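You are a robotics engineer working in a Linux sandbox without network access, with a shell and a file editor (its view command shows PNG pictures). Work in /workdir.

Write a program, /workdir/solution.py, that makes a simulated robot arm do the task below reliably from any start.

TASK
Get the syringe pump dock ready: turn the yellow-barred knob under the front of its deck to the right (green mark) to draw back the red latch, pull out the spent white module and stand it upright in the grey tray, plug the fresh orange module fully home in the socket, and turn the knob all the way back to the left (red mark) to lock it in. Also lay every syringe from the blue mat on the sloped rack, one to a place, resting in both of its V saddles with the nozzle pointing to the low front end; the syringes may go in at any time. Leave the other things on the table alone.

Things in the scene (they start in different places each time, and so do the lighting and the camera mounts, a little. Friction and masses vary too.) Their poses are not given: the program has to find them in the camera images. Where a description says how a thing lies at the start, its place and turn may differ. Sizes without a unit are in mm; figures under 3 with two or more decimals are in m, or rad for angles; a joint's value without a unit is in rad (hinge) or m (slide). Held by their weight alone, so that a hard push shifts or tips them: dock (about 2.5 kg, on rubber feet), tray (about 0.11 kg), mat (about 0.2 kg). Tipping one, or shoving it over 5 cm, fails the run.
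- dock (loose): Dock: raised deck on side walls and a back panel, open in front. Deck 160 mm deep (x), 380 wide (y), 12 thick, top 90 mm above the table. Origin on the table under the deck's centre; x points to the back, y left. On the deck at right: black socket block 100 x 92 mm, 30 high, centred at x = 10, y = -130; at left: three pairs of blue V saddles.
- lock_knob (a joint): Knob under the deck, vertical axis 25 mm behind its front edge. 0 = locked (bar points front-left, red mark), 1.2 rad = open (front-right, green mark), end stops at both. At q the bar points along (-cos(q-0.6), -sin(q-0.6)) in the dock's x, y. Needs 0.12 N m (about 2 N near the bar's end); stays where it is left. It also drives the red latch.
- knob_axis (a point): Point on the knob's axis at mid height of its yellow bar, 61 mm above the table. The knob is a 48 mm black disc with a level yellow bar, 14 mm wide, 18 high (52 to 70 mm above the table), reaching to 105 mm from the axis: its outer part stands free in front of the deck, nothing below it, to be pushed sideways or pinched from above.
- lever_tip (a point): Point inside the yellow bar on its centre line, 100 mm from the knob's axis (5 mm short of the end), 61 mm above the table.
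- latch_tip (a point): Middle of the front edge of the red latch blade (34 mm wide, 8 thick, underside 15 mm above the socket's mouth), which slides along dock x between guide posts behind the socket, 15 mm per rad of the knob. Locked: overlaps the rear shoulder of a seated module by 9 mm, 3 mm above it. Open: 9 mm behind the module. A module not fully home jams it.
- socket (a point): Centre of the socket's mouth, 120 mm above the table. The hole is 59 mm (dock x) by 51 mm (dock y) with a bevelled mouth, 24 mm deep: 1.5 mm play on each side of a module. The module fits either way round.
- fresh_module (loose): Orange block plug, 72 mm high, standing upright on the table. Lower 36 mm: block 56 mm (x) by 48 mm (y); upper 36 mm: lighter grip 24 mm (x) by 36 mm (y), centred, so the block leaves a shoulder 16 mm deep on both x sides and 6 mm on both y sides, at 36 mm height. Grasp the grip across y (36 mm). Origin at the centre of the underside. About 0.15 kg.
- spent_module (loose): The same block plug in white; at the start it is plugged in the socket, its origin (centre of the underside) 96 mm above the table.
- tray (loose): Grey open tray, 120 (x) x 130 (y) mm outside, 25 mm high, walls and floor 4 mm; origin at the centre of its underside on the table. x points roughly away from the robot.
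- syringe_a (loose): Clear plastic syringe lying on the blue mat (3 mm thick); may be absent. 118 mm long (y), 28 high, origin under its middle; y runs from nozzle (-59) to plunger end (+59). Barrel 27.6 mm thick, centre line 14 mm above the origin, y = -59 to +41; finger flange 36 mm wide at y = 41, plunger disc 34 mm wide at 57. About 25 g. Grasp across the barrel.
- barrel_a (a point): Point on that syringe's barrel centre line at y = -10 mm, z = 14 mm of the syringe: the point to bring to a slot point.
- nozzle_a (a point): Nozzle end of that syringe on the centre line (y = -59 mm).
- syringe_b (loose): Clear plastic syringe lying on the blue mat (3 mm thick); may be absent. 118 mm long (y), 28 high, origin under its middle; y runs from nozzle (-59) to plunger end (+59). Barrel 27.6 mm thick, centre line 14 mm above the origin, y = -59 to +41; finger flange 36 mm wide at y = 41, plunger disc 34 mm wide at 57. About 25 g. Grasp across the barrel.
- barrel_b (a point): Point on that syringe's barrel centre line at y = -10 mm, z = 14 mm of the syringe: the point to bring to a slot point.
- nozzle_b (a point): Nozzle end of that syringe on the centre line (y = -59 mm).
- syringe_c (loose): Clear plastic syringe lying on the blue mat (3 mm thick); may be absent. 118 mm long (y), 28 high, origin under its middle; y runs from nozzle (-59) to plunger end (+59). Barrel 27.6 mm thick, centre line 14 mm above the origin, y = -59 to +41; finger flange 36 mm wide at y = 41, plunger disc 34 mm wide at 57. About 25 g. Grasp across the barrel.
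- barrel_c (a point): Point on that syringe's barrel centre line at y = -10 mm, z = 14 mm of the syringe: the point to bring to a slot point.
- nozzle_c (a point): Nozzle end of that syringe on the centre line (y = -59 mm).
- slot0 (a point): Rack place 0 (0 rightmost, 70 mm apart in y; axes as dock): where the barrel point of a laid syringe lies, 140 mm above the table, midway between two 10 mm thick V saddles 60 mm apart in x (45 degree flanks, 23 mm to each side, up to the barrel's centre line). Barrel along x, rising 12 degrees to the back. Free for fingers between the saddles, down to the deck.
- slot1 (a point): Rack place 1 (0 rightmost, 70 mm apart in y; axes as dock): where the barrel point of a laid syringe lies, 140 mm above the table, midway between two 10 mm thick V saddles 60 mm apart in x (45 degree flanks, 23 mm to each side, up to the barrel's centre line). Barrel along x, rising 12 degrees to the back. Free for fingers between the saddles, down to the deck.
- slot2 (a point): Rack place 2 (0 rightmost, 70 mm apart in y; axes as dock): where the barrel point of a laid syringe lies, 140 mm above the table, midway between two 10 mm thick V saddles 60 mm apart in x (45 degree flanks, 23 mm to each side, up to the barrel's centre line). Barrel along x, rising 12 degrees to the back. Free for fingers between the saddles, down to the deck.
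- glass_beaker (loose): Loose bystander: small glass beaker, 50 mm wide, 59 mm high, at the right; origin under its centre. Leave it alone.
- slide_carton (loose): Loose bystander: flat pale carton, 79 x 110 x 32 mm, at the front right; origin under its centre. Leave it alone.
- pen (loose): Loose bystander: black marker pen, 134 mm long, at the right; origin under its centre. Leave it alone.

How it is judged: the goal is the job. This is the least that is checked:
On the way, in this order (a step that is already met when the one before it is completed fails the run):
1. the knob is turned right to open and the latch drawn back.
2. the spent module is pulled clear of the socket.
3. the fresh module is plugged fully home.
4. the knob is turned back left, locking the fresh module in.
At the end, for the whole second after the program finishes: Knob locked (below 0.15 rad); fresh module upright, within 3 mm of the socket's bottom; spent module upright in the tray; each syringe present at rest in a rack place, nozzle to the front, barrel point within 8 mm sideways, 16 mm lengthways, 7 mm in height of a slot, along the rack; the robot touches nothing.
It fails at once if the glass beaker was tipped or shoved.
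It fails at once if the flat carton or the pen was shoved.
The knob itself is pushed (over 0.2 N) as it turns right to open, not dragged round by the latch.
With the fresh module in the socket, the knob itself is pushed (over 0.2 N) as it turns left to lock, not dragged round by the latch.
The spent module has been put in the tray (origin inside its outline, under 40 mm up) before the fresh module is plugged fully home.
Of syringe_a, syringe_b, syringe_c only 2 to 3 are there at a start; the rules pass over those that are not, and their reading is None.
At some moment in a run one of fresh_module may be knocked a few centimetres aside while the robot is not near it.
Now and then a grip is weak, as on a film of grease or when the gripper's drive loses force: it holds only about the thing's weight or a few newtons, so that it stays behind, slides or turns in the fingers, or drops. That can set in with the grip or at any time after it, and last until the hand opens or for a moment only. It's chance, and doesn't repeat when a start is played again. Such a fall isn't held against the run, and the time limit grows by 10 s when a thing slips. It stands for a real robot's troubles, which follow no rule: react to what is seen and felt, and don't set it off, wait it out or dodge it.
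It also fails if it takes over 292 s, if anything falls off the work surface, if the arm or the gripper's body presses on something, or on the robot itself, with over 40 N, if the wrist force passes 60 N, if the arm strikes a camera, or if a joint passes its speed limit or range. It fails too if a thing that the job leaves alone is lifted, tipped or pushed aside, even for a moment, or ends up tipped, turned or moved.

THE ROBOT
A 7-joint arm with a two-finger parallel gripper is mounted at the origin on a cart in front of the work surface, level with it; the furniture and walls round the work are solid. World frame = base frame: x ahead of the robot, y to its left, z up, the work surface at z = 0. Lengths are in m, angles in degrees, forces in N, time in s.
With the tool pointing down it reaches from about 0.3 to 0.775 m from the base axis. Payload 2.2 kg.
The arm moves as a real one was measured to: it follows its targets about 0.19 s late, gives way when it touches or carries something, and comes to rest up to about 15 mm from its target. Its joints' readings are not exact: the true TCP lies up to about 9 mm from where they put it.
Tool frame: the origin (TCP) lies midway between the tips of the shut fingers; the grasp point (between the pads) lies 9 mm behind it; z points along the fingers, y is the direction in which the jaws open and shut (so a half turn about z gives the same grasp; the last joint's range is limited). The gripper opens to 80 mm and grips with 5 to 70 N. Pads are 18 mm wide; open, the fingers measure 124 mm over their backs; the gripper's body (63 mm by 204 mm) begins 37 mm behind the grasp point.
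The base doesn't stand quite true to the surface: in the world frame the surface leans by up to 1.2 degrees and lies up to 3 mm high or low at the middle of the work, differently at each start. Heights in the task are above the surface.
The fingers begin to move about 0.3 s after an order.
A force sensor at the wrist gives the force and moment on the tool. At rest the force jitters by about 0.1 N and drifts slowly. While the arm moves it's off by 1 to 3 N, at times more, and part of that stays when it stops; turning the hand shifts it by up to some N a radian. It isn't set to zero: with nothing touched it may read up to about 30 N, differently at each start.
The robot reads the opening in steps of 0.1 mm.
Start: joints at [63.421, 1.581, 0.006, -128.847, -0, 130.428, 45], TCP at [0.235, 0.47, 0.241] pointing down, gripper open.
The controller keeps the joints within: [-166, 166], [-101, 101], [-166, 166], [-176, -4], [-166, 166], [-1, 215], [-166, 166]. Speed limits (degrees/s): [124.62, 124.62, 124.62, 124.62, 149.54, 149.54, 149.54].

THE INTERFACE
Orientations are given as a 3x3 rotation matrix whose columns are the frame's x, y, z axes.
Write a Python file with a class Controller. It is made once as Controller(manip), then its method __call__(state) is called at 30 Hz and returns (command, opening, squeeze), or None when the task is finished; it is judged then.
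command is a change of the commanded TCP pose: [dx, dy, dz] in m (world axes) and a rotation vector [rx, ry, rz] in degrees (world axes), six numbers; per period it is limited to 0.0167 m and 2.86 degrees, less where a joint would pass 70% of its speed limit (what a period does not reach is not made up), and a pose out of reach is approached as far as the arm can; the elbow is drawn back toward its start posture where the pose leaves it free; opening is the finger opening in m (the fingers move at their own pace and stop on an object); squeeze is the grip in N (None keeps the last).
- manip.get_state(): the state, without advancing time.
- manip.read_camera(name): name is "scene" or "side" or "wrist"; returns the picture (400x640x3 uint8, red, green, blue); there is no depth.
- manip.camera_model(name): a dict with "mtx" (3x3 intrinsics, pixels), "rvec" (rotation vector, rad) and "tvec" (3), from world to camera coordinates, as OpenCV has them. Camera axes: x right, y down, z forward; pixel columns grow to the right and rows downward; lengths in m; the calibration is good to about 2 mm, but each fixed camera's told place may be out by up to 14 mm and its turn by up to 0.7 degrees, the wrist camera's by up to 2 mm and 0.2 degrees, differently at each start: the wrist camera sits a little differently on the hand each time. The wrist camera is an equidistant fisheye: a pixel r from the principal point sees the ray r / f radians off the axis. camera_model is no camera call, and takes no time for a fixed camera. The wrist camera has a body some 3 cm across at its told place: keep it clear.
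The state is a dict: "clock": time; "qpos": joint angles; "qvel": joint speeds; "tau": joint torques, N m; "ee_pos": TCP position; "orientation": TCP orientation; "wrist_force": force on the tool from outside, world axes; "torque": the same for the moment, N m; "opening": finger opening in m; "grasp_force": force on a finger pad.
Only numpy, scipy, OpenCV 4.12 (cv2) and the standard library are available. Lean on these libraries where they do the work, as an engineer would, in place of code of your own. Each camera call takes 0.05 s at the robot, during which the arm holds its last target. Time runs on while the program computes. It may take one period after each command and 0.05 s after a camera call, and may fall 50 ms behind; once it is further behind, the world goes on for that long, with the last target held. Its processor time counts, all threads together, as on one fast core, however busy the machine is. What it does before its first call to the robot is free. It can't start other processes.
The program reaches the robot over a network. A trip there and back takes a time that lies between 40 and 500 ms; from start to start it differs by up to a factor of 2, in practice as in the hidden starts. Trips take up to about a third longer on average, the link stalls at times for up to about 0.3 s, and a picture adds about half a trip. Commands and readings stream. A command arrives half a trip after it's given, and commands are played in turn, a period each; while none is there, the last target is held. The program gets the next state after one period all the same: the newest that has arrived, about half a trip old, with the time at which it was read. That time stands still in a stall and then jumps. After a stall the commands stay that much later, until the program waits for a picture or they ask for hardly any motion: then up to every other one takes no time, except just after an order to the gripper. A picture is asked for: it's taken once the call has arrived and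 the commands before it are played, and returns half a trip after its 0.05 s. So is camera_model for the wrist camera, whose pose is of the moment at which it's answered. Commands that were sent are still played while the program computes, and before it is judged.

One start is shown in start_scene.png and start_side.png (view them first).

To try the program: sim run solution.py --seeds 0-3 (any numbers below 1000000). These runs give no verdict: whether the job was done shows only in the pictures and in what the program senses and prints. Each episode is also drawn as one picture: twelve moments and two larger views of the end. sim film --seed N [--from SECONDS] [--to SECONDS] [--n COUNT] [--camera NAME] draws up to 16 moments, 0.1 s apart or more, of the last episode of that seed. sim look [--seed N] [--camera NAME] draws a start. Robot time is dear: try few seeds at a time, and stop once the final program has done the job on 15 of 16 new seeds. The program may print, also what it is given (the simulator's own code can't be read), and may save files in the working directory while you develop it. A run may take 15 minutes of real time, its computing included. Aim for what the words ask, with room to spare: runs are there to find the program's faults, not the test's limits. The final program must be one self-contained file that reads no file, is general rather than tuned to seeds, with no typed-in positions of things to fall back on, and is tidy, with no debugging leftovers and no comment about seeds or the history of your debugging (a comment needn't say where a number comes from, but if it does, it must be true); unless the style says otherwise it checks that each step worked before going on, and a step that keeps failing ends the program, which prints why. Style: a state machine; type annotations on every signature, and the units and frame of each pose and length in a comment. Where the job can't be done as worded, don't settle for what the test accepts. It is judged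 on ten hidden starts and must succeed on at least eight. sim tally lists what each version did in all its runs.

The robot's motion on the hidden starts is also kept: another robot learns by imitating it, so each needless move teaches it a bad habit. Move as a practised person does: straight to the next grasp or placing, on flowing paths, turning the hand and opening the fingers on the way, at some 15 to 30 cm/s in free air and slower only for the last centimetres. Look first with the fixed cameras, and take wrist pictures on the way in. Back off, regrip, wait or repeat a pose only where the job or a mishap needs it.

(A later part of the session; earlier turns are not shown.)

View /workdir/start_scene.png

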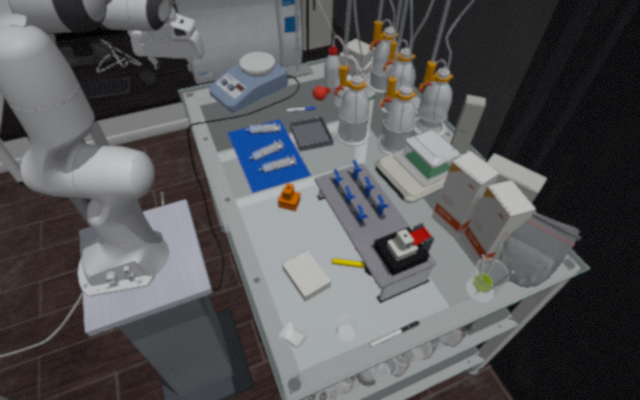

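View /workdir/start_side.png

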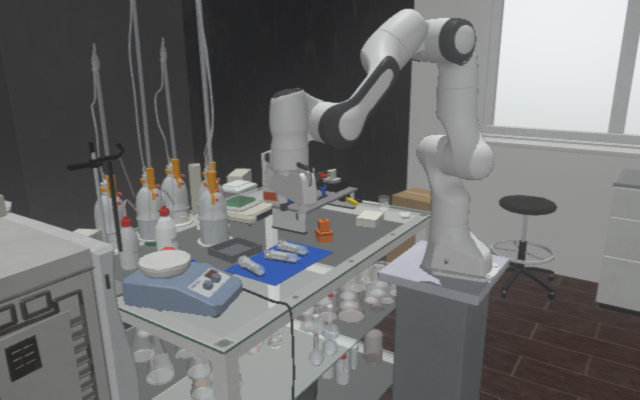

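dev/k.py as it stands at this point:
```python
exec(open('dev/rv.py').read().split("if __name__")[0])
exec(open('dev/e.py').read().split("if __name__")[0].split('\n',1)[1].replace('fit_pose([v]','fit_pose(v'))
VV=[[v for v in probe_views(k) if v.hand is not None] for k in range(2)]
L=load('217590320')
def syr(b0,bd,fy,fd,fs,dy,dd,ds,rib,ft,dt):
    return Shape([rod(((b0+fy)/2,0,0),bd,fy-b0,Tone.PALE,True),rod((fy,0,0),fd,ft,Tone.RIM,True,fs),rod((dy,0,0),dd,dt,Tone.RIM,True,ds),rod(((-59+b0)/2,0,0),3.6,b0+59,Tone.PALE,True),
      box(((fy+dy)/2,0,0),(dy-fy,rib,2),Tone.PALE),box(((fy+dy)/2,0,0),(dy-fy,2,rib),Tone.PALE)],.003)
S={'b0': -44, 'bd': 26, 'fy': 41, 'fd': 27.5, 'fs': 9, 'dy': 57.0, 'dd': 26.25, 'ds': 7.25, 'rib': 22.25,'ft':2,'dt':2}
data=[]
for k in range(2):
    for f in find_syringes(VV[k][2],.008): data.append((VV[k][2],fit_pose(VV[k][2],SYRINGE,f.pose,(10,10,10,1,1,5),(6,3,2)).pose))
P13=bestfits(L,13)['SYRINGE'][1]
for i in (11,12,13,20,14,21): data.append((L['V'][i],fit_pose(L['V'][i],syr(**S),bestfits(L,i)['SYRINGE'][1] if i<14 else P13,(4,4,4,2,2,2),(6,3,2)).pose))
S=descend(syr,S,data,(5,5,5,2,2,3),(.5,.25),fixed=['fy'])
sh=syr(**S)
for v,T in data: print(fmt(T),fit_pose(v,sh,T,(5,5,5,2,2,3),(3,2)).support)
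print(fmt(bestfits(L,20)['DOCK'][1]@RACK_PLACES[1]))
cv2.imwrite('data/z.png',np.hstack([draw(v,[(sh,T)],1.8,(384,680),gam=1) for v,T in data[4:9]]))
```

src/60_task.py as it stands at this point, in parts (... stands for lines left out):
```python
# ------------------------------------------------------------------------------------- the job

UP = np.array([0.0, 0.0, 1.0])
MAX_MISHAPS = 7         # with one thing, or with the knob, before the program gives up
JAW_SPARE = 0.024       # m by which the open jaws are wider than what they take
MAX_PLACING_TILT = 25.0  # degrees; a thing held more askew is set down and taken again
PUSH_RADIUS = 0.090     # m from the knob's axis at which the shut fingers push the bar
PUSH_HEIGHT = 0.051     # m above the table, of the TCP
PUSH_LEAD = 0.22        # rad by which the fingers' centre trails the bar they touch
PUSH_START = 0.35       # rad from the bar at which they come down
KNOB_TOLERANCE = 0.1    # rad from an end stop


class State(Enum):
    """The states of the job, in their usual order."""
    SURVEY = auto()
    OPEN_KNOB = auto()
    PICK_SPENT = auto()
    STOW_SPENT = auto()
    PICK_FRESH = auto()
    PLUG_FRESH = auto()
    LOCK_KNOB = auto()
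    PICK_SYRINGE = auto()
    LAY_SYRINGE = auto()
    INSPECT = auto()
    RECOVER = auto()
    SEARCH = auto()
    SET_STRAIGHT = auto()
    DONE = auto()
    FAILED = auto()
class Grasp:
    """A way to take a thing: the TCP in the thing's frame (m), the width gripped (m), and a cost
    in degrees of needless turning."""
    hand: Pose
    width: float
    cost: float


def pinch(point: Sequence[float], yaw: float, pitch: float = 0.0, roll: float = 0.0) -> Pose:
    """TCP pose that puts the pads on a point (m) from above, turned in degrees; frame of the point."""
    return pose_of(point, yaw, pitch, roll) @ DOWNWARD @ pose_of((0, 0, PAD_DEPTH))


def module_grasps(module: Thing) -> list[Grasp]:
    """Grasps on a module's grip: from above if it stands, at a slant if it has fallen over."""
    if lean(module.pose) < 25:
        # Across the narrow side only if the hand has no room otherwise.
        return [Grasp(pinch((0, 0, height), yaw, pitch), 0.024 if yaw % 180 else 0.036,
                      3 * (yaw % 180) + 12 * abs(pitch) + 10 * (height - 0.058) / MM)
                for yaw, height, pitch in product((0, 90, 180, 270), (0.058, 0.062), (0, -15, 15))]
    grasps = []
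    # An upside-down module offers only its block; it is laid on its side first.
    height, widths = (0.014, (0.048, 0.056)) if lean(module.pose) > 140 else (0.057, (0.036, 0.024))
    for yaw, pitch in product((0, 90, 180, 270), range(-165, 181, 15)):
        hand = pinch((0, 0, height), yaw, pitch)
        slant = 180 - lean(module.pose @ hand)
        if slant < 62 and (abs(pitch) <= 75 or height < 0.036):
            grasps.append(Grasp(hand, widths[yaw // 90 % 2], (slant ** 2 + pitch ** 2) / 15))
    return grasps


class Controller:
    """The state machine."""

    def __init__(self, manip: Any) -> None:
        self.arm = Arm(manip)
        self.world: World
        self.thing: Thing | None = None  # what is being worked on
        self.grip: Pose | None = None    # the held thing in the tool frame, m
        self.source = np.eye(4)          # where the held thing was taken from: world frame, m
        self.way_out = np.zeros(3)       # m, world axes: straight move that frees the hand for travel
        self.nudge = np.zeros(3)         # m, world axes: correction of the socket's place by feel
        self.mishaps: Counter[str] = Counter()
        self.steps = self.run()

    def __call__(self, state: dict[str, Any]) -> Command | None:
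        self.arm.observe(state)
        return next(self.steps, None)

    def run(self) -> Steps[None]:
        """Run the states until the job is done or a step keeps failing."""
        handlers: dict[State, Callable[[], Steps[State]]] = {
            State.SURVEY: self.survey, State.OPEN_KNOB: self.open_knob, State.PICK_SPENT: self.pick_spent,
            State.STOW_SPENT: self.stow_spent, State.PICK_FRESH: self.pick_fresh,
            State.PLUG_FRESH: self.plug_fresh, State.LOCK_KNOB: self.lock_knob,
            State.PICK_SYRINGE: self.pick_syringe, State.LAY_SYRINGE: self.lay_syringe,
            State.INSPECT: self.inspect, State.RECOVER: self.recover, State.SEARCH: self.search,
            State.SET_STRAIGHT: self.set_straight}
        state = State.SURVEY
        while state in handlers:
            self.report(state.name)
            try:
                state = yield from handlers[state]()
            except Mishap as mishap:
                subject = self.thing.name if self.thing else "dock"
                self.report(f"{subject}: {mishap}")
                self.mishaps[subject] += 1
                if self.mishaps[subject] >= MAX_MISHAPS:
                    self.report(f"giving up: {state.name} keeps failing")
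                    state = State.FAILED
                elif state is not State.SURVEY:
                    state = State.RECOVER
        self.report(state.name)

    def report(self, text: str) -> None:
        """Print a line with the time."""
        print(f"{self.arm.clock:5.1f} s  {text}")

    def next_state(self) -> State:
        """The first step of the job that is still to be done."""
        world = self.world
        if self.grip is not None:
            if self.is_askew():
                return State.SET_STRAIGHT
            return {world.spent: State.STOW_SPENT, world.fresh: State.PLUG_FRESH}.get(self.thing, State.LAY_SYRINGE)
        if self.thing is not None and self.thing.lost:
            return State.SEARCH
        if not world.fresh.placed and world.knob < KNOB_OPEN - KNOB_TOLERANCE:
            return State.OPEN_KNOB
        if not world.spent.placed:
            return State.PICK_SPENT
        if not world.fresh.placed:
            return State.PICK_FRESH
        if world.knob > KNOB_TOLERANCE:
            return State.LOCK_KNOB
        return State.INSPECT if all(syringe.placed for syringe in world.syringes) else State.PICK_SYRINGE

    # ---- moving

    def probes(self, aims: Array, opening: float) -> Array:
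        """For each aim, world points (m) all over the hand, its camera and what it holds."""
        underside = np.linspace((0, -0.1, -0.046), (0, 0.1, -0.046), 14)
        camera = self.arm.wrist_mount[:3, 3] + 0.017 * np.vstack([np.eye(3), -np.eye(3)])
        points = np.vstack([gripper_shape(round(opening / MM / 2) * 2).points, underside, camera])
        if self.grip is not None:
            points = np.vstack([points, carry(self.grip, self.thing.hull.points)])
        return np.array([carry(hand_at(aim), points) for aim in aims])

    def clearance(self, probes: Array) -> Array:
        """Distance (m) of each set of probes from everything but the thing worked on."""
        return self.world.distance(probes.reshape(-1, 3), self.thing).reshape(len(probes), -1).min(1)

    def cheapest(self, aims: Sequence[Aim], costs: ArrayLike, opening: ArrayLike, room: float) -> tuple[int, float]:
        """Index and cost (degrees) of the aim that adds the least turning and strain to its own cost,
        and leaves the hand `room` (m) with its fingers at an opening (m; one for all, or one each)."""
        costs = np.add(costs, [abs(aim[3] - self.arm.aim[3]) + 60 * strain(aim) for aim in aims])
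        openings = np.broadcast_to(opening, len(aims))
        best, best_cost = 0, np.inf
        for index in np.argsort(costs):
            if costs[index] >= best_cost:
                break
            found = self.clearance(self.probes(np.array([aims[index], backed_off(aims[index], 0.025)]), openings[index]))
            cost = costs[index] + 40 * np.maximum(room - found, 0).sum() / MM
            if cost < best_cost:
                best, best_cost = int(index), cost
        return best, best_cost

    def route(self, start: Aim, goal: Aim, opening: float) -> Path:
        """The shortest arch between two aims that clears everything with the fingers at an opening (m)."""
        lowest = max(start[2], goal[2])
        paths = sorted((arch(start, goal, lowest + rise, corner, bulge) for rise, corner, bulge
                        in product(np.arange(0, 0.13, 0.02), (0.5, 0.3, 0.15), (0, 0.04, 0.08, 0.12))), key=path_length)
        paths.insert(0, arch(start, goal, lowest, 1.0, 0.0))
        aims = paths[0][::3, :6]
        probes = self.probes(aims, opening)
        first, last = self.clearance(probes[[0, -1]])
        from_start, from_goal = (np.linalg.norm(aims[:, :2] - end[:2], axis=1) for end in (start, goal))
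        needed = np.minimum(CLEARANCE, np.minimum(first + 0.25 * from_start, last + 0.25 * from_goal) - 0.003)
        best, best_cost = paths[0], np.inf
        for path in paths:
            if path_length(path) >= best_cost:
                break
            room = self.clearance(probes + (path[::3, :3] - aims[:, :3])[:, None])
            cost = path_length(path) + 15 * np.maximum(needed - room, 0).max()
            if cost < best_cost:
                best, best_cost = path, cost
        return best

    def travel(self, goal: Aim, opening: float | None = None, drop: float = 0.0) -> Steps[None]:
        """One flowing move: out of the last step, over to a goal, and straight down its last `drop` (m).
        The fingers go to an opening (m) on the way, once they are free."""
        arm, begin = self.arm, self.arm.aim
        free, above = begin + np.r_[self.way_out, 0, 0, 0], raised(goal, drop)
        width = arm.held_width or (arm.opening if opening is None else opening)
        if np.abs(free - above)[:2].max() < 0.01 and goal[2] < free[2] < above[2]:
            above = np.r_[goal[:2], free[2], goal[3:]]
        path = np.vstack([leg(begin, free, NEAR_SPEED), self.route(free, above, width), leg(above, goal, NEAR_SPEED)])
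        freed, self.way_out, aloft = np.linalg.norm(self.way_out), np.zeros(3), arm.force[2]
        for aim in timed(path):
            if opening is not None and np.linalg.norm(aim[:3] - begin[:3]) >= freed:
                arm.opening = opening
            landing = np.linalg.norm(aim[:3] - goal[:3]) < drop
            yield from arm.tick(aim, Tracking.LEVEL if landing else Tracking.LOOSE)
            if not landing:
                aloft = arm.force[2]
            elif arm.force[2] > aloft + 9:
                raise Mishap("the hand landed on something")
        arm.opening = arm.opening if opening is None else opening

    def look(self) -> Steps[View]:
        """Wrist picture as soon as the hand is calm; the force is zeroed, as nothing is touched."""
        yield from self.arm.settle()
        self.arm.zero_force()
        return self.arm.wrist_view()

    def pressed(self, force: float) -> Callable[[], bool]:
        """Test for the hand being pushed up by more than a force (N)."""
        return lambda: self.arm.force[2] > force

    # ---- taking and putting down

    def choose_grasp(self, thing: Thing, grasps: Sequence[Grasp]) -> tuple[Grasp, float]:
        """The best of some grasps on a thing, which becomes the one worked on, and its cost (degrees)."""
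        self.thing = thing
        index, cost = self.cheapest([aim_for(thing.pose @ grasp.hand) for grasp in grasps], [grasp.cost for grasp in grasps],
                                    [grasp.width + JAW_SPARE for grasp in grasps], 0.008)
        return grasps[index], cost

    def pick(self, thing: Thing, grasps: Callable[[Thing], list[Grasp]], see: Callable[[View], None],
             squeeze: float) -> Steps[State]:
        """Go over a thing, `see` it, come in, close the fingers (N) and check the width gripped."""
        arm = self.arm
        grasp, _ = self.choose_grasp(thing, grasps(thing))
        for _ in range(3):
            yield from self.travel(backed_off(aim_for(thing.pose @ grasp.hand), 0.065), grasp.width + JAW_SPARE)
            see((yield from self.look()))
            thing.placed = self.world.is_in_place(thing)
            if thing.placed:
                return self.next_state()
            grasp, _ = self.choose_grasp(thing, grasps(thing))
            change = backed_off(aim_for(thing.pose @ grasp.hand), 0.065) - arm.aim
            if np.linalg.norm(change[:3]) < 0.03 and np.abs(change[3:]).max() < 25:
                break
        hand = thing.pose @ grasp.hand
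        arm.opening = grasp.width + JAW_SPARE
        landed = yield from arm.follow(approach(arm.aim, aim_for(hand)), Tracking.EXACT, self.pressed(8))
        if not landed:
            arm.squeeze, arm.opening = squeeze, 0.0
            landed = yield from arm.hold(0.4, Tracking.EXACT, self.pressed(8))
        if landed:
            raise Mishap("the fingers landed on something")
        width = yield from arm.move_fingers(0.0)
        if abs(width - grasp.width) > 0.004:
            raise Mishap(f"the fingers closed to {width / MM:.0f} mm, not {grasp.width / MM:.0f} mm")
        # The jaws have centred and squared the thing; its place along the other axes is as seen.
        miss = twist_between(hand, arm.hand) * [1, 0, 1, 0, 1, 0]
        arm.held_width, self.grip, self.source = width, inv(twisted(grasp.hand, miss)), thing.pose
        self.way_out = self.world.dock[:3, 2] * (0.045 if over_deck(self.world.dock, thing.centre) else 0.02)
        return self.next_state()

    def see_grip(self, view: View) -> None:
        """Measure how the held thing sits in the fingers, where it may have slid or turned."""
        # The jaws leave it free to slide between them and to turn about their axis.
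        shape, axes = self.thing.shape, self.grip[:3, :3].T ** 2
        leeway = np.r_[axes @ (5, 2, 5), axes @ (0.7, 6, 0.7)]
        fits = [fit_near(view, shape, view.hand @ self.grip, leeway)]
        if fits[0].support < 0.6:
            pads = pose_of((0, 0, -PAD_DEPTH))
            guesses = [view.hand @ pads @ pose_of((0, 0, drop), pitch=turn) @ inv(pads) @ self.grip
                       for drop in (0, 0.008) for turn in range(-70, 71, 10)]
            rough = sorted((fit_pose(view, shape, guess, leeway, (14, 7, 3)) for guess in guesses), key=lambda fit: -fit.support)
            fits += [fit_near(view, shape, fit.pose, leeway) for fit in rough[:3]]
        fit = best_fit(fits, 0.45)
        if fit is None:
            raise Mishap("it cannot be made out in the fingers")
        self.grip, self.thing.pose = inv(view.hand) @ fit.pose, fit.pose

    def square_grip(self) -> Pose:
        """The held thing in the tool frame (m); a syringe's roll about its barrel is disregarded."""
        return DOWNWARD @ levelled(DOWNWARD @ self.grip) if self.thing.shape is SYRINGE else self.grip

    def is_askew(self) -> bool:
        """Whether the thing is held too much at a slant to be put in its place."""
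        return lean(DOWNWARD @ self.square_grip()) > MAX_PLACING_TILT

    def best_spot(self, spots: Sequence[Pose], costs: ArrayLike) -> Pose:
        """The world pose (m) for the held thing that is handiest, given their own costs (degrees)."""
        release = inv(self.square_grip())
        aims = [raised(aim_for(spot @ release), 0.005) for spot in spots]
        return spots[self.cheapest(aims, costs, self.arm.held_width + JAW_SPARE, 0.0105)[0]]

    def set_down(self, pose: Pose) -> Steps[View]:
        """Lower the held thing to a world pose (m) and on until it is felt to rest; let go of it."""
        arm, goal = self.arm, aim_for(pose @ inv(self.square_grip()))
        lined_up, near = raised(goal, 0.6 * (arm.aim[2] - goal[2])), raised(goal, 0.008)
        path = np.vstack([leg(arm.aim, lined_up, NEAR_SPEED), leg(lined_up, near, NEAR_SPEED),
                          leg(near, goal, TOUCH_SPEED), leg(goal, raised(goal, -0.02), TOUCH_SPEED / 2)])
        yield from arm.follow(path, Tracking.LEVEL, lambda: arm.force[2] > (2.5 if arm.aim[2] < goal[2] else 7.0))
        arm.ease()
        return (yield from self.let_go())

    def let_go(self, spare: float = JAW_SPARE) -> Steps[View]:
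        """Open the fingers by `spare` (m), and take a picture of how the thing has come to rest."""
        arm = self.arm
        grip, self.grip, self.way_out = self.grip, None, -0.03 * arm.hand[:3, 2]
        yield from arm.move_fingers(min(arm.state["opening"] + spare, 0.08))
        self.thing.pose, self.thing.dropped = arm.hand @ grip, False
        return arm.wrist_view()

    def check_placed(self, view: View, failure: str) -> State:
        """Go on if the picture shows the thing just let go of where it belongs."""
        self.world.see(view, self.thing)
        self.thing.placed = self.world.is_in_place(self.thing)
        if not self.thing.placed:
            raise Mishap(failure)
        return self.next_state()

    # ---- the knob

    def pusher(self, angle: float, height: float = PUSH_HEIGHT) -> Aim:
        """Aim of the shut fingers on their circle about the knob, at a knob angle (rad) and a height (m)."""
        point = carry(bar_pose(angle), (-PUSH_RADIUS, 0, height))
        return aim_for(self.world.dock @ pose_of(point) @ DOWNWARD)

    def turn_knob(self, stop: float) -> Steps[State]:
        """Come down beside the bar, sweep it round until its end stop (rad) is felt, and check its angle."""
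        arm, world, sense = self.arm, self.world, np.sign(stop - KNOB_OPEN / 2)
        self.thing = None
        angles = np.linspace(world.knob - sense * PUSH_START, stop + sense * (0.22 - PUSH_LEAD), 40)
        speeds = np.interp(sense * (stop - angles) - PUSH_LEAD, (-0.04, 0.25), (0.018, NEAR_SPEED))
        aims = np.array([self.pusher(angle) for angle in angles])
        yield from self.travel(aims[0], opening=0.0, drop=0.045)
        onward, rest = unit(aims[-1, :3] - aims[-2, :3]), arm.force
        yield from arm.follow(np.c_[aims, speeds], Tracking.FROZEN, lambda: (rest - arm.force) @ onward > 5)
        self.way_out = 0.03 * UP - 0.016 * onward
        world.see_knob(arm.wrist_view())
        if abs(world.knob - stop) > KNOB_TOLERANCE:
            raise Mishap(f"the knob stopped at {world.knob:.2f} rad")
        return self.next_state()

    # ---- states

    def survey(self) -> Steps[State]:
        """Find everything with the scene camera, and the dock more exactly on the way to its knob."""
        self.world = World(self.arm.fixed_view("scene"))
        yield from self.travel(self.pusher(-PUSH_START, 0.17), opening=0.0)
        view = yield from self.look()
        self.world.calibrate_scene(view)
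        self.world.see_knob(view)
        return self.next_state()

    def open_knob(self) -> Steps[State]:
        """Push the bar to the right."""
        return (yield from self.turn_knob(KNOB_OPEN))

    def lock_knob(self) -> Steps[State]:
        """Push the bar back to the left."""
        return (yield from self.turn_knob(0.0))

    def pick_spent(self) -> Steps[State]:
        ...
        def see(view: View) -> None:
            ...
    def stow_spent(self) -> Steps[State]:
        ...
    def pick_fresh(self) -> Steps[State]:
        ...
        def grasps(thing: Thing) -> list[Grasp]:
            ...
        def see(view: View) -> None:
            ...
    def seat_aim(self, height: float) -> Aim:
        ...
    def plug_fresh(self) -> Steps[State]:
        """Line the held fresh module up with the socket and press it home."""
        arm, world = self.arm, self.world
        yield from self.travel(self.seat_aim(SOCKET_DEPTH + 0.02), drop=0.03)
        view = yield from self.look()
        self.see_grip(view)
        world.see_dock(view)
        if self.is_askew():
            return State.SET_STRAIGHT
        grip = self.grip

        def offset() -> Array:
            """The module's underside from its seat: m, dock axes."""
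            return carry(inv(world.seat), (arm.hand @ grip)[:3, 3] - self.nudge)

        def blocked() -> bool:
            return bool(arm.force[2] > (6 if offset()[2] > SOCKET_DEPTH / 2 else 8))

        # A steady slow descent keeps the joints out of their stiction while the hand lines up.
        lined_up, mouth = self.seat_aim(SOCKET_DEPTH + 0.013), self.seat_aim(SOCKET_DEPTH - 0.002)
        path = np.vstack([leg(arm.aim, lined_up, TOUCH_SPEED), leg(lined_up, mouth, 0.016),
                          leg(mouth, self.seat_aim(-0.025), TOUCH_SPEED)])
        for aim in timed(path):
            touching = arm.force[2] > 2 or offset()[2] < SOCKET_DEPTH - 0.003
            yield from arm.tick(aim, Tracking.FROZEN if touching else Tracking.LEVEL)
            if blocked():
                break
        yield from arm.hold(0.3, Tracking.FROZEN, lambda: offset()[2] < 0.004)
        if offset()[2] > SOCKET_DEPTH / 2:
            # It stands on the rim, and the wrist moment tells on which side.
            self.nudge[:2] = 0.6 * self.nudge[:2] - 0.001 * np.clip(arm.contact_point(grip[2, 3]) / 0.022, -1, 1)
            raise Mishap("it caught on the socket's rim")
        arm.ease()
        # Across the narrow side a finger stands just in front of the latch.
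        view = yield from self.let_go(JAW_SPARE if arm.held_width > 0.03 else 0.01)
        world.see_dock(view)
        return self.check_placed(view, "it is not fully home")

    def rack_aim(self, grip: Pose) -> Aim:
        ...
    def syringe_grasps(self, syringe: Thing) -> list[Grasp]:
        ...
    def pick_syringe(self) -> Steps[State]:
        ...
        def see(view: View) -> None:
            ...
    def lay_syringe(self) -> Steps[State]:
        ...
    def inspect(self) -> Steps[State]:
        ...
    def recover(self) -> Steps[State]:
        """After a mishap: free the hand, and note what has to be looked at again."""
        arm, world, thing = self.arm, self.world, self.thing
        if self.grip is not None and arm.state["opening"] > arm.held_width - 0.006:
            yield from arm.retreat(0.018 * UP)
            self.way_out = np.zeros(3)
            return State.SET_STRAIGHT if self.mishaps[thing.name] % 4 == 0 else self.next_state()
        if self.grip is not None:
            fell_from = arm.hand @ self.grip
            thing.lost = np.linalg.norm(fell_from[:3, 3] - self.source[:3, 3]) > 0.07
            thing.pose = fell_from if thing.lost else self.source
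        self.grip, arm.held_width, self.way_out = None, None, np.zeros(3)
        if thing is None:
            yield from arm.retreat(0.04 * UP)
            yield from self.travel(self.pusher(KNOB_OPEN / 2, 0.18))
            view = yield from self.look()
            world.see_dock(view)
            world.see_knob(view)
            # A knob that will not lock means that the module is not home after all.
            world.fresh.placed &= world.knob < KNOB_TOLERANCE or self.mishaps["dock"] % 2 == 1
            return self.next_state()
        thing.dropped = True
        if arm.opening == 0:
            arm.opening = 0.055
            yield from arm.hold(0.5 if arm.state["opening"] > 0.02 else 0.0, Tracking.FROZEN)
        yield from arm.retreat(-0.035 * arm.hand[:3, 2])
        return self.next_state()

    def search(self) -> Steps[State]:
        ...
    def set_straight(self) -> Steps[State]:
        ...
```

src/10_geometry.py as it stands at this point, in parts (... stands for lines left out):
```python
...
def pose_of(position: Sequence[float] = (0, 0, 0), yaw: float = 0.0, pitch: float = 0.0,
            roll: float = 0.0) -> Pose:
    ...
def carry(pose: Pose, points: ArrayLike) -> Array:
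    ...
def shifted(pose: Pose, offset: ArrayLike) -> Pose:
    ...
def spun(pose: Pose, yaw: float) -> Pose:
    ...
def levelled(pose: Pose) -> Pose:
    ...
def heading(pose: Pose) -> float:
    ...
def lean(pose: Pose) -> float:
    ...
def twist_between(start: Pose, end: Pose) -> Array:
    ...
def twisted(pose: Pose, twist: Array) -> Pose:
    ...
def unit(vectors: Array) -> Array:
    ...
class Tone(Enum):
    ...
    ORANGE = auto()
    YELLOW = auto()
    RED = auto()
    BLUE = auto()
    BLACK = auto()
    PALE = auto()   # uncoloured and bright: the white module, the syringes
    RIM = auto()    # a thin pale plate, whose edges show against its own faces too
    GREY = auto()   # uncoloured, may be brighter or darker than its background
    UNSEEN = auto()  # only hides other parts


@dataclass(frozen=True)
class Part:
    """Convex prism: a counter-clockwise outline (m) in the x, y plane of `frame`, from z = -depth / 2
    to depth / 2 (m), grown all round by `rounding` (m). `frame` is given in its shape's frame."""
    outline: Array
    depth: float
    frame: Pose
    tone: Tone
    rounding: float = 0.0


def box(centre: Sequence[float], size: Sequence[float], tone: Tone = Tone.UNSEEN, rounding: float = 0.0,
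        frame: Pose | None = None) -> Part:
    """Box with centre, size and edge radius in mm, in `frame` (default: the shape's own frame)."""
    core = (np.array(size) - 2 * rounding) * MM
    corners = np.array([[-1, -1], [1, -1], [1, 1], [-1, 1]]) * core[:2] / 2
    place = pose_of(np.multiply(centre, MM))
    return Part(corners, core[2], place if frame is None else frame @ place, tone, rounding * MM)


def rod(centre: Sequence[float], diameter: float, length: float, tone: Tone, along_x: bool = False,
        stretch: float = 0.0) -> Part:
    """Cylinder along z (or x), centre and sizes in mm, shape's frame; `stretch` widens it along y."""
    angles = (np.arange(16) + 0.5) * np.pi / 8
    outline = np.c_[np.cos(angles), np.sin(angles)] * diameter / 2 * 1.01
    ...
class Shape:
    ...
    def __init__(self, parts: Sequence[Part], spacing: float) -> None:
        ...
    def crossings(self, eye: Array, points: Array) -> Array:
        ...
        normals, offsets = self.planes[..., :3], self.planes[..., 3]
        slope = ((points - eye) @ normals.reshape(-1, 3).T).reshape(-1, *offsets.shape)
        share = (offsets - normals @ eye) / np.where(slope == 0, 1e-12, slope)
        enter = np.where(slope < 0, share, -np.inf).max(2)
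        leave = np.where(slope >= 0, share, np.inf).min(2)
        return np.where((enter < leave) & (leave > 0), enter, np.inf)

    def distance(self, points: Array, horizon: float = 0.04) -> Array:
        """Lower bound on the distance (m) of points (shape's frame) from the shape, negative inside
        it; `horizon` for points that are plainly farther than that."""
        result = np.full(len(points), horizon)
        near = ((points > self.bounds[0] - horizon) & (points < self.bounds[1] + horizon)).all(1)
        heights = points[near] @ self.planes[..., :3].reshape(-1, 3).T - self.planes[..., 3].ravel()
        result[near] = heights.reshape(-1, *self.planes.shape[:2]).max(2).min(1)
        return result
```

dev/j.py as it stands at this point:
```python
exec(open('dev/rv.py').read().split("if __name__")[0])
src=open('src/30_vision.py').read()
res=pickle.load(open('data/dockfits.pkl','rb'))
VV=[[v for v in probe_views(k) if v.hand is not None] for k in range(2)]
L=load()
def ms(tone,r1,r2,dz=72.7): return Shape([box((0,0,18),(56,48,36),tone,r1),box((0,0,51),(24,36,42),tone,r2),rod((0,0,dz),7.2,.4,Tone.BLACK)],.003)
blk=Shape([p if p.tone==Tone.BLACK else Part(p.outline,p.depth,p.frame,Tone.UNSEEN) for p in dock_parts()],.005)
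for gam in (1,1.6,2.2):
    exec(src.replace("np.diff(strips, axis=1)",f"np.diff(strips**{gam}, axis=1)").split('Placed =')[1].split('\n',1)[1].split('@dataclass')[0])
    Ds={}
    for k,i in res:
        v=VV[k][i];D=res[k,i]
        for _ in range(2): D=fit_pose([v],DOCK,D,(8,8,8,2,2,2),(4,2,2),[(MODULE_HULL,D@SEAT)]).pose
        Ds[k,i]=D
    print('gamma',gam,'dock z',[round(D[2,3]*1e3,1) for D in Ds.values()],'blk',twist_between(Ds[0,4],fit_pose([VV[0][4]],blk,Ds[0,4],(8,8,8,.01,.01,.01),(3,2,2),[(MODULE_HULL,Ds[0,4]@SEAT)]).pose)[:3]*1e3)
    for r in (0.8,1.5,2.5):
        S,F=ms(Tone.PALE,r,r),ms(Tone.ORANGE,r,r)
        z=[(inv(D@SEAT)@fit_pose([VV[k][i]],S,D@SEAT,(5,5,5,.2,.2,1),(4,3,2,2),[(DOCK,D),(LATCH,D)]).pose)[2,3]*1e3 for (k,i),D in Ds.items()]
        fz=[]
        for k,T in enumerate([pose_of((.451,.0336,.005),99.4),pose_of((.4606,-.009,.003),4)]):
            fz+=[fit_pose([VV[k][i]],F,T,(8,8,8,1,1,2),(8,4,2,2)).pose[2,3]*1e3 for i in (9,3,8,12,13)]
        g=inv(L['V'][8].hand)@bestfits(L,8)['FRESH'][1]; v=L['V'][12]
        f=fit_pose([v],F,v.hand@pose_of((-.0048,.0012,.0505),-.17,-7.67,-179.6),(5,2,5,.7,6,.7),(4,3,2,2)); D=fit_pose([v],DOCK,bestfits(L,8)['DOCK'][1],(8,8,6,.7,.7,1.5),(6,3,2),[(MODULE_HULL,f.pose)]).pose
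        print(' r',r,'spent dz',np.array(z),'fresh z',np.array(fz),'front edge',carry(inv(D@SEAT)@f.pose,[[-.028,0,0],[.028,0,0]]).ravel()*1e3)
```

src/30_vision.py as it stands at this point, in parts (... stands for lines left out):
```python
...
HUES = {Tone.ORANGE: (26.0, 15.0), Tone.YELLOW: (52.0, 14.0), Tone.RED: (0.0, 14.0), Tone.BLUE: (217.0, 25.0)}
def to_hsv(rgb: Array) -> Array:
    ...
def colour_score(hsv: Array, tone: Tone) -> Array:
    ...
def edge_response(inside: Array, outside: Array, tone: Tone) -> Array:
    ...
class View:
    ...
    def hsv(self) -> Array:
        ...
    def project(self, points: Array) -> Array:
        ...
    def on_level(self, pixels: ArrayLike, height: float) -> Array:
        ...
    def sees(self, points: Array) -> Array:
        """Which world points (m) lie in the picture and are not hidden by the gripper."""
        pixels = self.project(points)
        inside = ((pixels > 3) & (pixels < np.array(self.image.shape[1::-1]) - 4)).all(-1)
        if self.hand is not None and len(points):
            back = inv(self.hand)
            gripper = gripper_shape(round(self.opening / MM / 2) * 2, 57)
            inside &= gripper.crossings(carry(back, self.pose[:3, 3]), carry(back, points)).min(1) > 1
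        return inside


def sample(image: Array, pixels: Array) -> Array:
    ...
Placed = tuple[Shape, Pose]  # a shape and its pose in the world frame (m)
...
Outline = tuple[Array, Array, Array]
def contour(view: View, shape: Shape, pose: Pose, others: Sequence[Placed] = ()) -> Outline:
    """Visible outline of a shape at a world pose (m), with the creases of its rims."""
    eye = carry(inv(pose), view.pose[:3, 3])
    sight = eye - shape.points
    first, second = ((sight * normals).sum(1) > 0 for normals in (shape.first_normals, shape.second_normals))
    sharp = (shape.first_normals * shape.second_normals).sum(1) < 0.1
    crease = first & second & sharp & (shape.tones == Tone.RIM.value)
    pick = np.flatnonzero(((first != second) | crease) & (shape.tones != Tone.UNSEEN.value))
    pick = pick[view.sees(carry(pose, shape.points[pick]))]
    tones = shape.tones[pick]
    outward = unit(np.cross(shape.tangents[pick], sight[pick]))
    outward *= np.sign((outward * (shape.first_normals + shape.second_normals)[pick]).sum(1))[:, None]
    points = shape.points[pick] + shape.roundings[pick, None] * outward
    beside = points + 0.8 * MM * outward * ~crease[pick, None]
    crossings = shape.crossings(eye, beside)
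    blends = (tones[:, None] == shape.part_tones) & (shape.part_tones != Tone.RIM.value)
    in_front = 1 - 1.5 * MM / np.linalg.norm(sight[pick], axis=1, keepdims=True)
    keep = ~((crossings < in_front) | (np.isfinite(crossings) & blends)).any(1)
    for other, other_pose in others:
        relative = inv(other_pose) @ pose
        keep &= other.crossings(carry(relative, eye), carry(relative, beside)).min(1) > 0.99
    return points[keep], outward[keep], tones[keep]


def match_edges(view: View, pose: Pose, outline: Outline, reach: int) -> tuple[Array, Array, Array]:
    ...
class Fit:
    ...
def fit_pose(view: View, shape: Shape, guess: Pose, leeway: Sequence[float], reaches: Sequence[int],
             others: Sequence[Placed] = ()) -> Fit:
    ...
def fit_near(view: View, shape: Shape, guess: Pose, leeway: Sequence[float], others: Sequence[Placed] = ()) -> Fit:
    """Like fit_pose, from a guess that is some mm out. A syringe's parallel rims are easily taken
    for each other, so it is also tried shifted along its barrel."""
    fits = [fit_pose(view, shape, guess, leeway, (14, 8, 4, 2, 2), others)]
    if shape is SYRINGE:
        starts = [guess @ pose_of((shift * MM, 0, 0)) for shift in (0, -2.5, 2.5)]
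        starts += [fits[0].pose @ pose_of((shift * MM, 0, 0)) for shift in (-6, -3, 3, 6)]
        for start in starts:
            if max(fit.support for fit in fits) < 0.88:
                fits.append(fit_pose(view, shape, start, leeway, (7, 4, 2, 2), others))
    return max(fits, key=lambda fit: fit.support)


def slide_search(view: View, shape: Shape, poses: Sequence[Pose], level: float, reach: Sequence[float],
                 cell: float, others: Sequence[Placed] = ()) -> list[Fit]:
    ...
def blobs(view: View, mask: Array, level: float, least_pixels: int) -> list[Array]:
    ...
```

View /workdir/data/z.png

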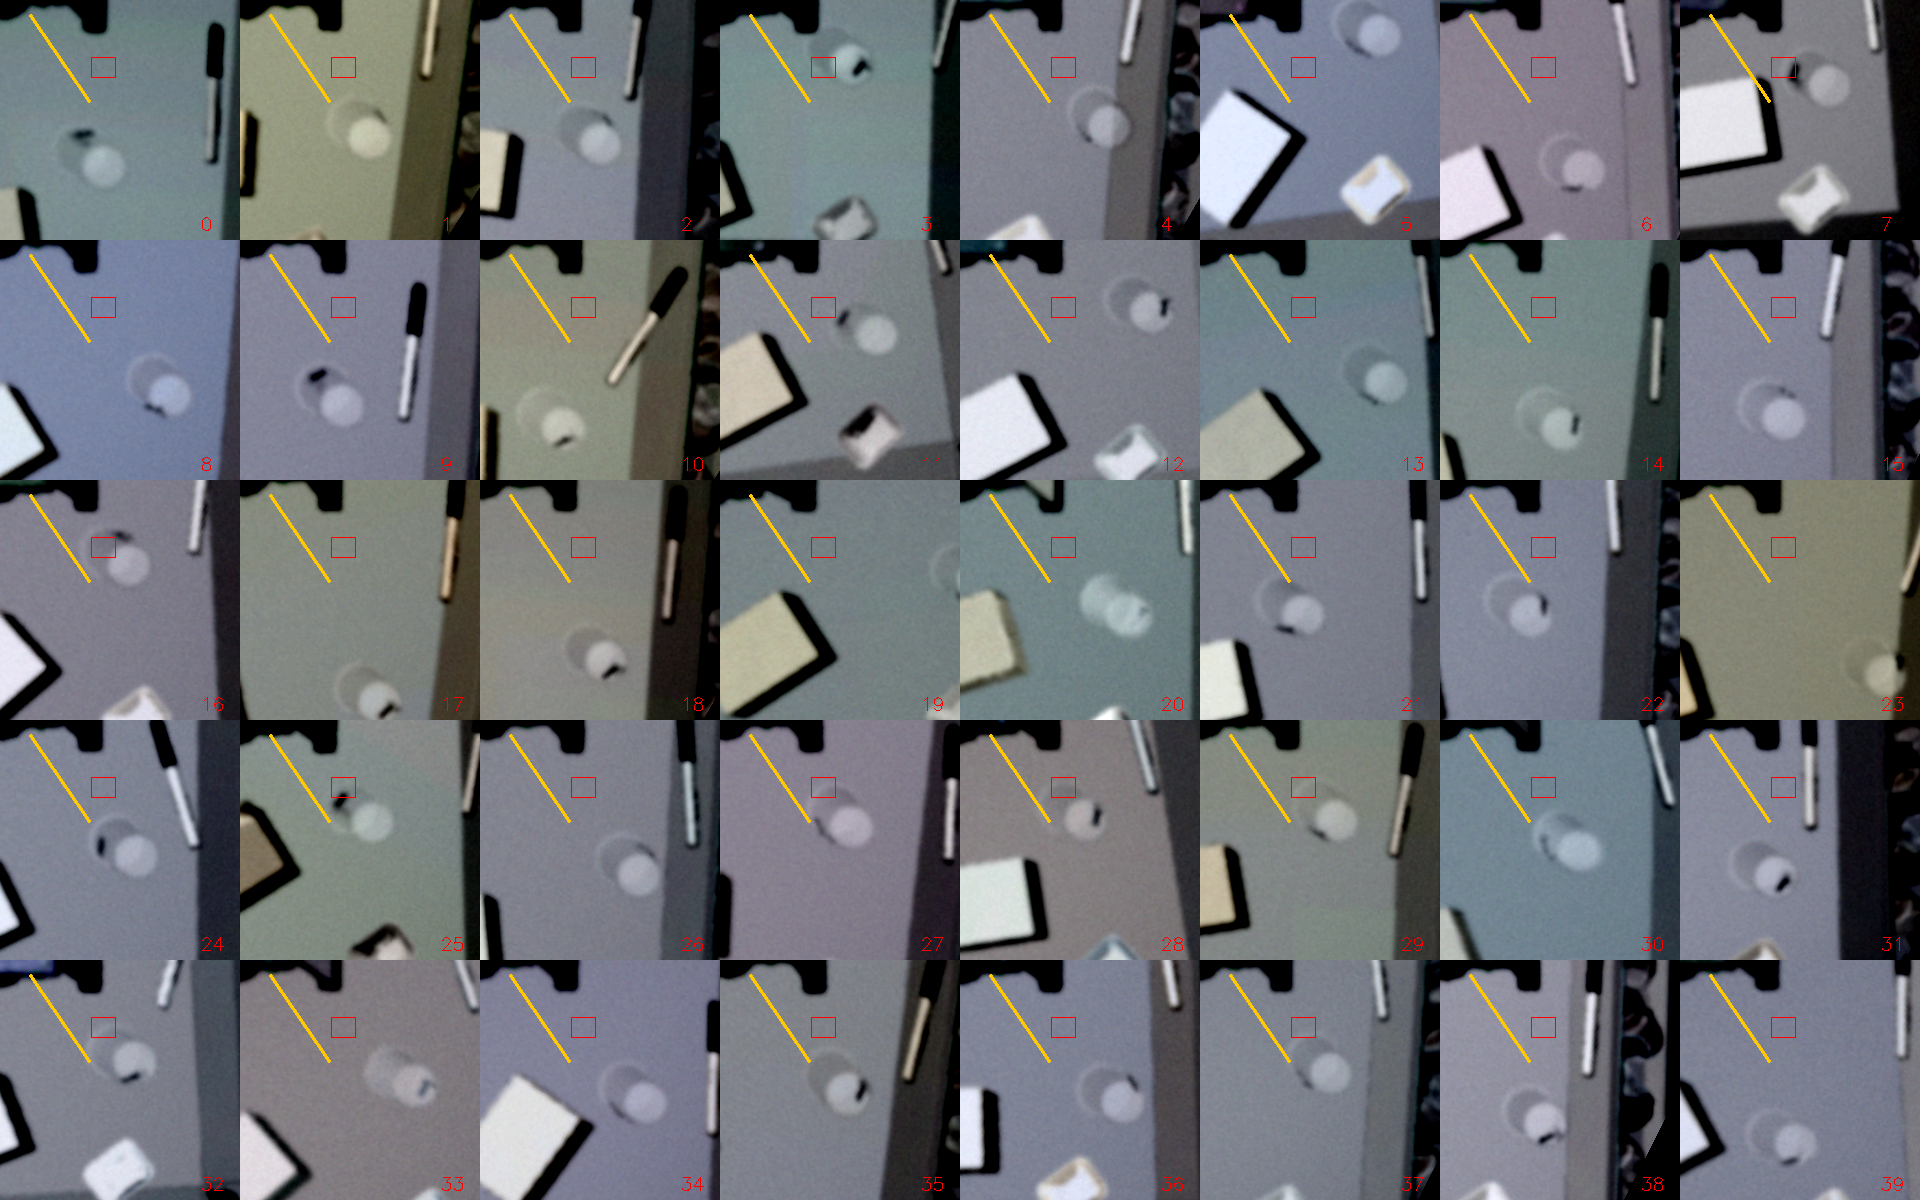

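```bash
cd /workdir; cat > dev/by.py <<'E'
exec(open('dev/rv.py').read().split("if __name__")[0])
ims=[]
for n in sys.argv[1:]:
    L=load(n); S=[v for v in L['V'] if v.hand is None]; a,b=S[0].image.astype(float),S[-1].image.astype(float)
    c=lambda im:cv2.resize(np.clip(im,0,255).astype(np.uint8)[225:365,255:445,::-1],None,fx=2.5,fy=2.5,interpolation=cv2.INTER_CUBIC)
    m=np.median(a[250:330,300:380]);ims+=[c((a-m)*3+128),c((b-m)*3+128),c((b-a)*5+128)]
cv2.imwrite('data/z.png',grid(ims,3))
E
python3 dev/by.py 218177284
python3 - <<'E'
exec(open('dev/edit.py').read())
sub('src/60_task.py',[
(("PUSH_RADIUS =","KNOB_TOLERANCE"),""),
("def pinch(",'''@dataclass(frozen=True)
class Sweep:
    """A way to turn the knob, the hand moving on a circle about its axis. Pairs are for start and end."""
    stop: float                  # rad: the end stop to reach
    opening: float               # m
    radius: float                # m from the axis
    heights: tuple[float, float]  # m of the TCP above the table
    yaws: tuple[float, float]    # degrees of the hand in the dock frame
    run_up: float                # rad behind the bar at which the hand comes down
    lead: float                  # rad by which the hand trails the bar that it pushes


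# Shut fingers push the bar open from its left. The beaker may stand just right of the open bar, so
# to lock it the fingers straddle it instead, nearer the axis and at the height of the beaker's rim.
OPENING = Sweep(KNOB_OPEN, 0.0, 0.090, (0.051, 0.051), (0.0, 0.0), 0.35, 0.22)
LOCKING = Sweep(0.0, 0.030, 0.077, (0.061, 0.054), (34.0, -12.0), 0.0, 0.05)


def pinch('''),
(("    def pusher(","    # ---- states"),'''    def round_knob(self, angle: float, radius: float, height: float, yaw: float = 0.0) -> Aim:
        """Aim at a knob angle (rad), a radius and a height (m), the hand turned by degrees in the dock frame."""
        return aim_for(self.world.dock @ pose_of(carry(bar_pose(angle), (-radius, 0, height)), yaw) @ DOWNWARD)

    def over_knob(self) -> Aim:
        """Aim from which the wrist camera sees the knob, above where it is pushed open."""
        return self.round_knob(-OPENING.run_up, OPENING.radius, 0.17)

    def turn_knob(self, sweep: Sweep) -> Steps[State]:
        """Come down to the bar, sweep it round until its end stop is felt, and check its angle."""
        arm, world, sense = self.arm, self.world, np.sign(sweep.stop - KNOB_OPEN / 2)
        self.thing = None
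        angles = np.linspace(world.knob - sense * sweep.run_up, sweep.stop + sense * (0.22 - sweep.lead), 40)
        to_go = sense * (sweep.stop - angles) - sweep.lead
        heights, yaws = (np.interp(to_go, (0, KNOB_OPEN), pair[::-1]) for pair in (sweep.heights, sweep.yaws))
        aims = np.array([self.round_knob(angle, sweep.radius, height, yaw) for angle, height, yaw in zip(angles, heights, yaws)])
        yield from self.travel(aims[0], sweep.opening, drop=0.045)
        if sweep.opening:
            yield from arm.hold(0.3, Tracking.LEVEL)
        onward, rest = unit(aims[-1, :3] - aims[-2, :3]), arm.force

        def stopped() -> bool:
            if arm.force[2] - rest[2] > 10:
                raise Mishap("the fingers landed on something")
            return bool((rest - arm.force) @ onward > 5)

        speeds = np.interp(to_go, (-0.04, 0.25), (0.018, NEAR_SPEED)) * (1 + np.ptp(yaws) / 60 * (to_go > 0))
        yield from arm.follow(np.c_[aims, speeds], Tracking.FROZEN, stopped)
        self.way_out = 0.03 * UP - 0.014 * onward
        world.see_knob(arm.wrist_view())
        if abs(world.knob - sweep.stop) > KNOB_TOLERANCE:
            raise Mishap(f"the knob stopped at {world.knob:.2f} rad")
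        return self.next_state()

'''),
("        if sweep.opening:\n            yield from arm.hold(0.3, Tracking.LEVEL)\n",""),
("self.pusher(-PUSH_START, 0.17)","self.over_knob()"),("self.pusher(KNOB_OPEN / 2, 0.18)","self.over_knob()"),
("self.turn_knob(KNOB_OPEN)","self.turn_knob(OPENING)"),("self.turn_knob(0.0)","self.turn_knob(LOCKING)"),
("        if np.abs(free - above)[:2].max() < 0.01 and goal[2] < free[2] < above[2]:\n            above = np.r_[goal[:2], free[2], goal[3:]]\n",
 "        if np.abs(free - goal)[:2].max() < 0.012:\n            above[2] = np.clip(free[2], goal[2], above[2])\n"),
(("        # A steady slow descent","        yield from arm.hold(0.3, Tracking.FROZEN, lambda: offset"),'''        # A steady slow descent keeps the joints out of their stiction while the hand lines up;
        # just above the mouth it slows to a creep for as long as the module is off centre.
        height, home, up = SOCKET_DEPTH + 0.02, self.seat_aim(0.0), np.r_[world.dock[:3, 2], 0, 0, 0]
        sideways = arm.aim - (home + height * up)
        while not blocked() and height > -0.025:
            speed = TOUCH_SPEED
            if height > SOCKET_DEPTH:
                off_centre = np.abs(offset()[:2]).max() * (height < SOCKET_DEPTH + 0.011)
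                speed = np.interp(off_centre, (0.0008, 0.0015), (0.022, 0.004))
            height, sideways = height - speed * PERIOD, sideways * 0.75
            touching = arm.force[2] > 2 or offset()[2] < SOCKET_DEPTH - 0.003
            yield from arm.tick(home + height * up + sideways, Tracking.FROZEN if touching else Tracking.LEVEL)
'''),
])
sub('src/30_vision.py',[
("        keep &= other.crossings(carry(relative, eye), carry(relative, beside)).min(1) > 0.99\n","        keep &= ~other.hides(carry(relative, eye), carry(relative, beside))\n"),
("inside &= gripper.crossings(carry(back, self.pose[:3, 3]), carry(back, points)).min(1) > 1","inside &= ~gripper.hides(carry(back, self.pose[:3, 3]), carry(back, points))"),
("for fit in fits) < 0.88:","for fit in fits) < 0.8:"),
])
sub('src/10_geometry.py',[
("    def distance(",'''    def hides(self, eye: Array, points: Array) -> Array:
        """Which points the shape hides from `eye` (m, shape's frame)."""
        near, far = np.sort((np.array(self.bounds)[:, None] - eye) / (points - eye + 1e-12), 0)
        hidden = near.max(1) < np.minimum(far.min(1), 1)  # so far: by its bounding box
        if hidden.any():
            hidden[hidden] = self.crossings(eye, points[hidden]).min(1) < 0.99
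        return hidden

    def distance('''),
])
E
export OMP_NUM_THREADS=1; python3 dev/kin.py 3 | cut -c1-120; python3 - <<'E'
exec(open('dev/rv.py').read().split("if __name__")[0])
import cProfile,pstats
L=load('218177284'); v=L['V'][12]; g,p,s=bestfits(L,12)['SYRINGE']; oth=[(DOCK,L['end']['dock']),(TRAY,L['end']['tray'])]+[(MODULE_HULL,t[1]) for t in L['end']['things'][:3]]
t=time.time();print(fit_near(v,SYRINGE,g,(10,10,5,1,2,8),oth).support,time.time()-t)
cProfile.run('for _ in range(10): fit_near(v,SYRINGE,g,(10,10,5,1,2,8),oth)','/tmp/p');pstats.Stats('/tmp/p').sort_stats('tottime').print_stats(6)
E
```

View /workdir/data/z.png

```text
41.86 LAY_SYRINGE [-0.132  0.094 -0.047  0.086  0.113  0.086 -0.551] [   2.442    2.752   -4.675 -140.541   -4.411  151.
41.89 LAY_SYRINGE [-0.137  0.097 -0.04   0.092  0.127  0.082 -0.561] [   1.873    3.157   -4.84  -140.161   -3.776  152.
41.93 LAY_SYRINGE [-0.143  0.101 -0.031  0.097  0.142  0.078 -0.572] [   1.281    3.575   -4.97  -139.756   -3.067  152.
41.96 LAY_SYRINGE [-0.149  0.104 -0.023  0.104  0.157  0.073 -0.583] [   0.663    4.007   -5.064 -139.326   -2.287  153.
41.99 LAY_SYRINGE [-0.15   0.103 -0.012  0.106  0.164  0.065 -0.57 ] [   0.041    4.436   -5.115 -138.886   -1.47   153.
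51.5 LAY_SYRINGE [-0.141 -0.011 -0.035 -0.019  0.076  0.093 -0.557] [   5.491    5.718    0.505 -137.031   -8.628  150.6
51.53 LAY_SYRINGE [-0.144 -0.006 -0.032 -0.015  0.089  0.093 -0.568] [   4.891    5.694    0.372 -137.096   -8.186  151.
51.57 LAY_SYRINGE [-0.147 -0.    -0.028 -0.011  0.101  0.093 -0.579] [   4.28     5.693    0.254 -137.141   -7.681  151.
51.6 LAY_SYRINGE [-0.15   0.005 -0.024 -0.006  0.115  0.092 -0.59 ] [   3.655    5.715    0.153 -137.168   -7.108  152.0
51.63 LAY_SYRINGE [-0.154  0.011 -0.02  -0.001  0.129  0.09  -0.601] [   3.016    5.759    0.07  -137.173   -6.467  152.
51.67 LAY_SYRINGE [-0.151  0.016 -0.015  0.004  0.137  0.084 -0.589] [   2.387    5.824    0.01  -137.157   -5.785  152.
51.7 LAY_SYRINGE [-0.143  0.019 -0.009  0.008  0.139  0.075 -0.555] [   1.792    5.903   -0.027 -137.123   -5.094  153.3
  SURVEY          3.9s top 0.242 clear 0.040 lim 17(j4) v 0.28 cpu 0.54  ypr -2 0 -0
  OPEN_KNOB       3.7s top 0.170 clear 0.000 lim 34(j4) v 0.26 cpu 0.02  ypr -2 0 -0
  PICK_SPENT      3.6s top 0.209 clear 0.001 lim 41(j4) v 0.37 cpu 0.03  ypr -2 0 -0
  STOW_SPENT      7.1s top 0.230 clear -0.015 lim 34(j4) v 0.27 cpu 0.21  ypr 172 -0 -0
  PICK_FRESH      5.9s top 0.118 clear 0.009 lim 25(j4) v 0.37 cpu 0.12  ypr -8 0 -0
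  PLUG_FRESH      6.4s top 0.244 clear -0.015 lim 25(j4) v 0.50 cpu 0.02  ypr 88 0 0
  LOCK_KNOB       4.7s top 0.200 clear -0.001 lim 36(j4) v 0.35 cpu 0.03  ypr -14 0 -0
  PICK_SYRINGE    4.6s top 0.124 clear 0.000 lim 16(j4) v 0.46 cpu 0.07  ypr -65 0 0
  LAY_SYRINGE     4.6s top 0.183 clear -0.006 lim 27(j7) v 0.58 cpu 0.01  ypr -2 -12 -0
  PICK_SYRINGE    4.9s top 0.183 clear 0.004 lim 38(j4) v 0.22 cpu 0.04  ypr 92 -0 0
  LAY_SYRINGE     4.7s top 0.182 clear -0.006 lim 31(j7) v 0.60 cpu 0.01  ypr 178 12 0
  INSPECT         1.6s top 0.223 clear 0.004 lim 31(j7) v 0.19 cpu 0.01  ypr 178 12 0
3 56 DONE top 229 117 244 199 123 182 182 182 223 | clr 0 0 -14 8 -14 -1 0 -5 3 -5 3 | lim 16 v 0.60 | tilt [] tray yaw 
0.8421052631578947 0.03954744338989258
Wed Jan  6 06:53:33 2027    /tmp/p

         61643 function calls in 0.279 seconds

   Ordered by: internal time
   List reduced from 166 to 6 due to restriction <6>

   ncalls  tottime  percall  cumtime  percall filename:lineno(function)
     2150    0.039    0.000    0.039    0.000 {method 'reduce' of 'numpy.ufunc' objects}
       50    0.021    0.000    0.079    0.002 <string>:379(match_edges)
      100    0.020    0.000    0.036    0.000 <string>:173(crossings)
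       50    0.019    0.000    0.137    0.003 <string>:355(contour)
      350    0.015    0.000    0.015    0.000 {method 'sort' of 'numpy.ndarray' objects}
       10    0.014    0.001    0.273    0.027 <string>:413(fit_pose)
```

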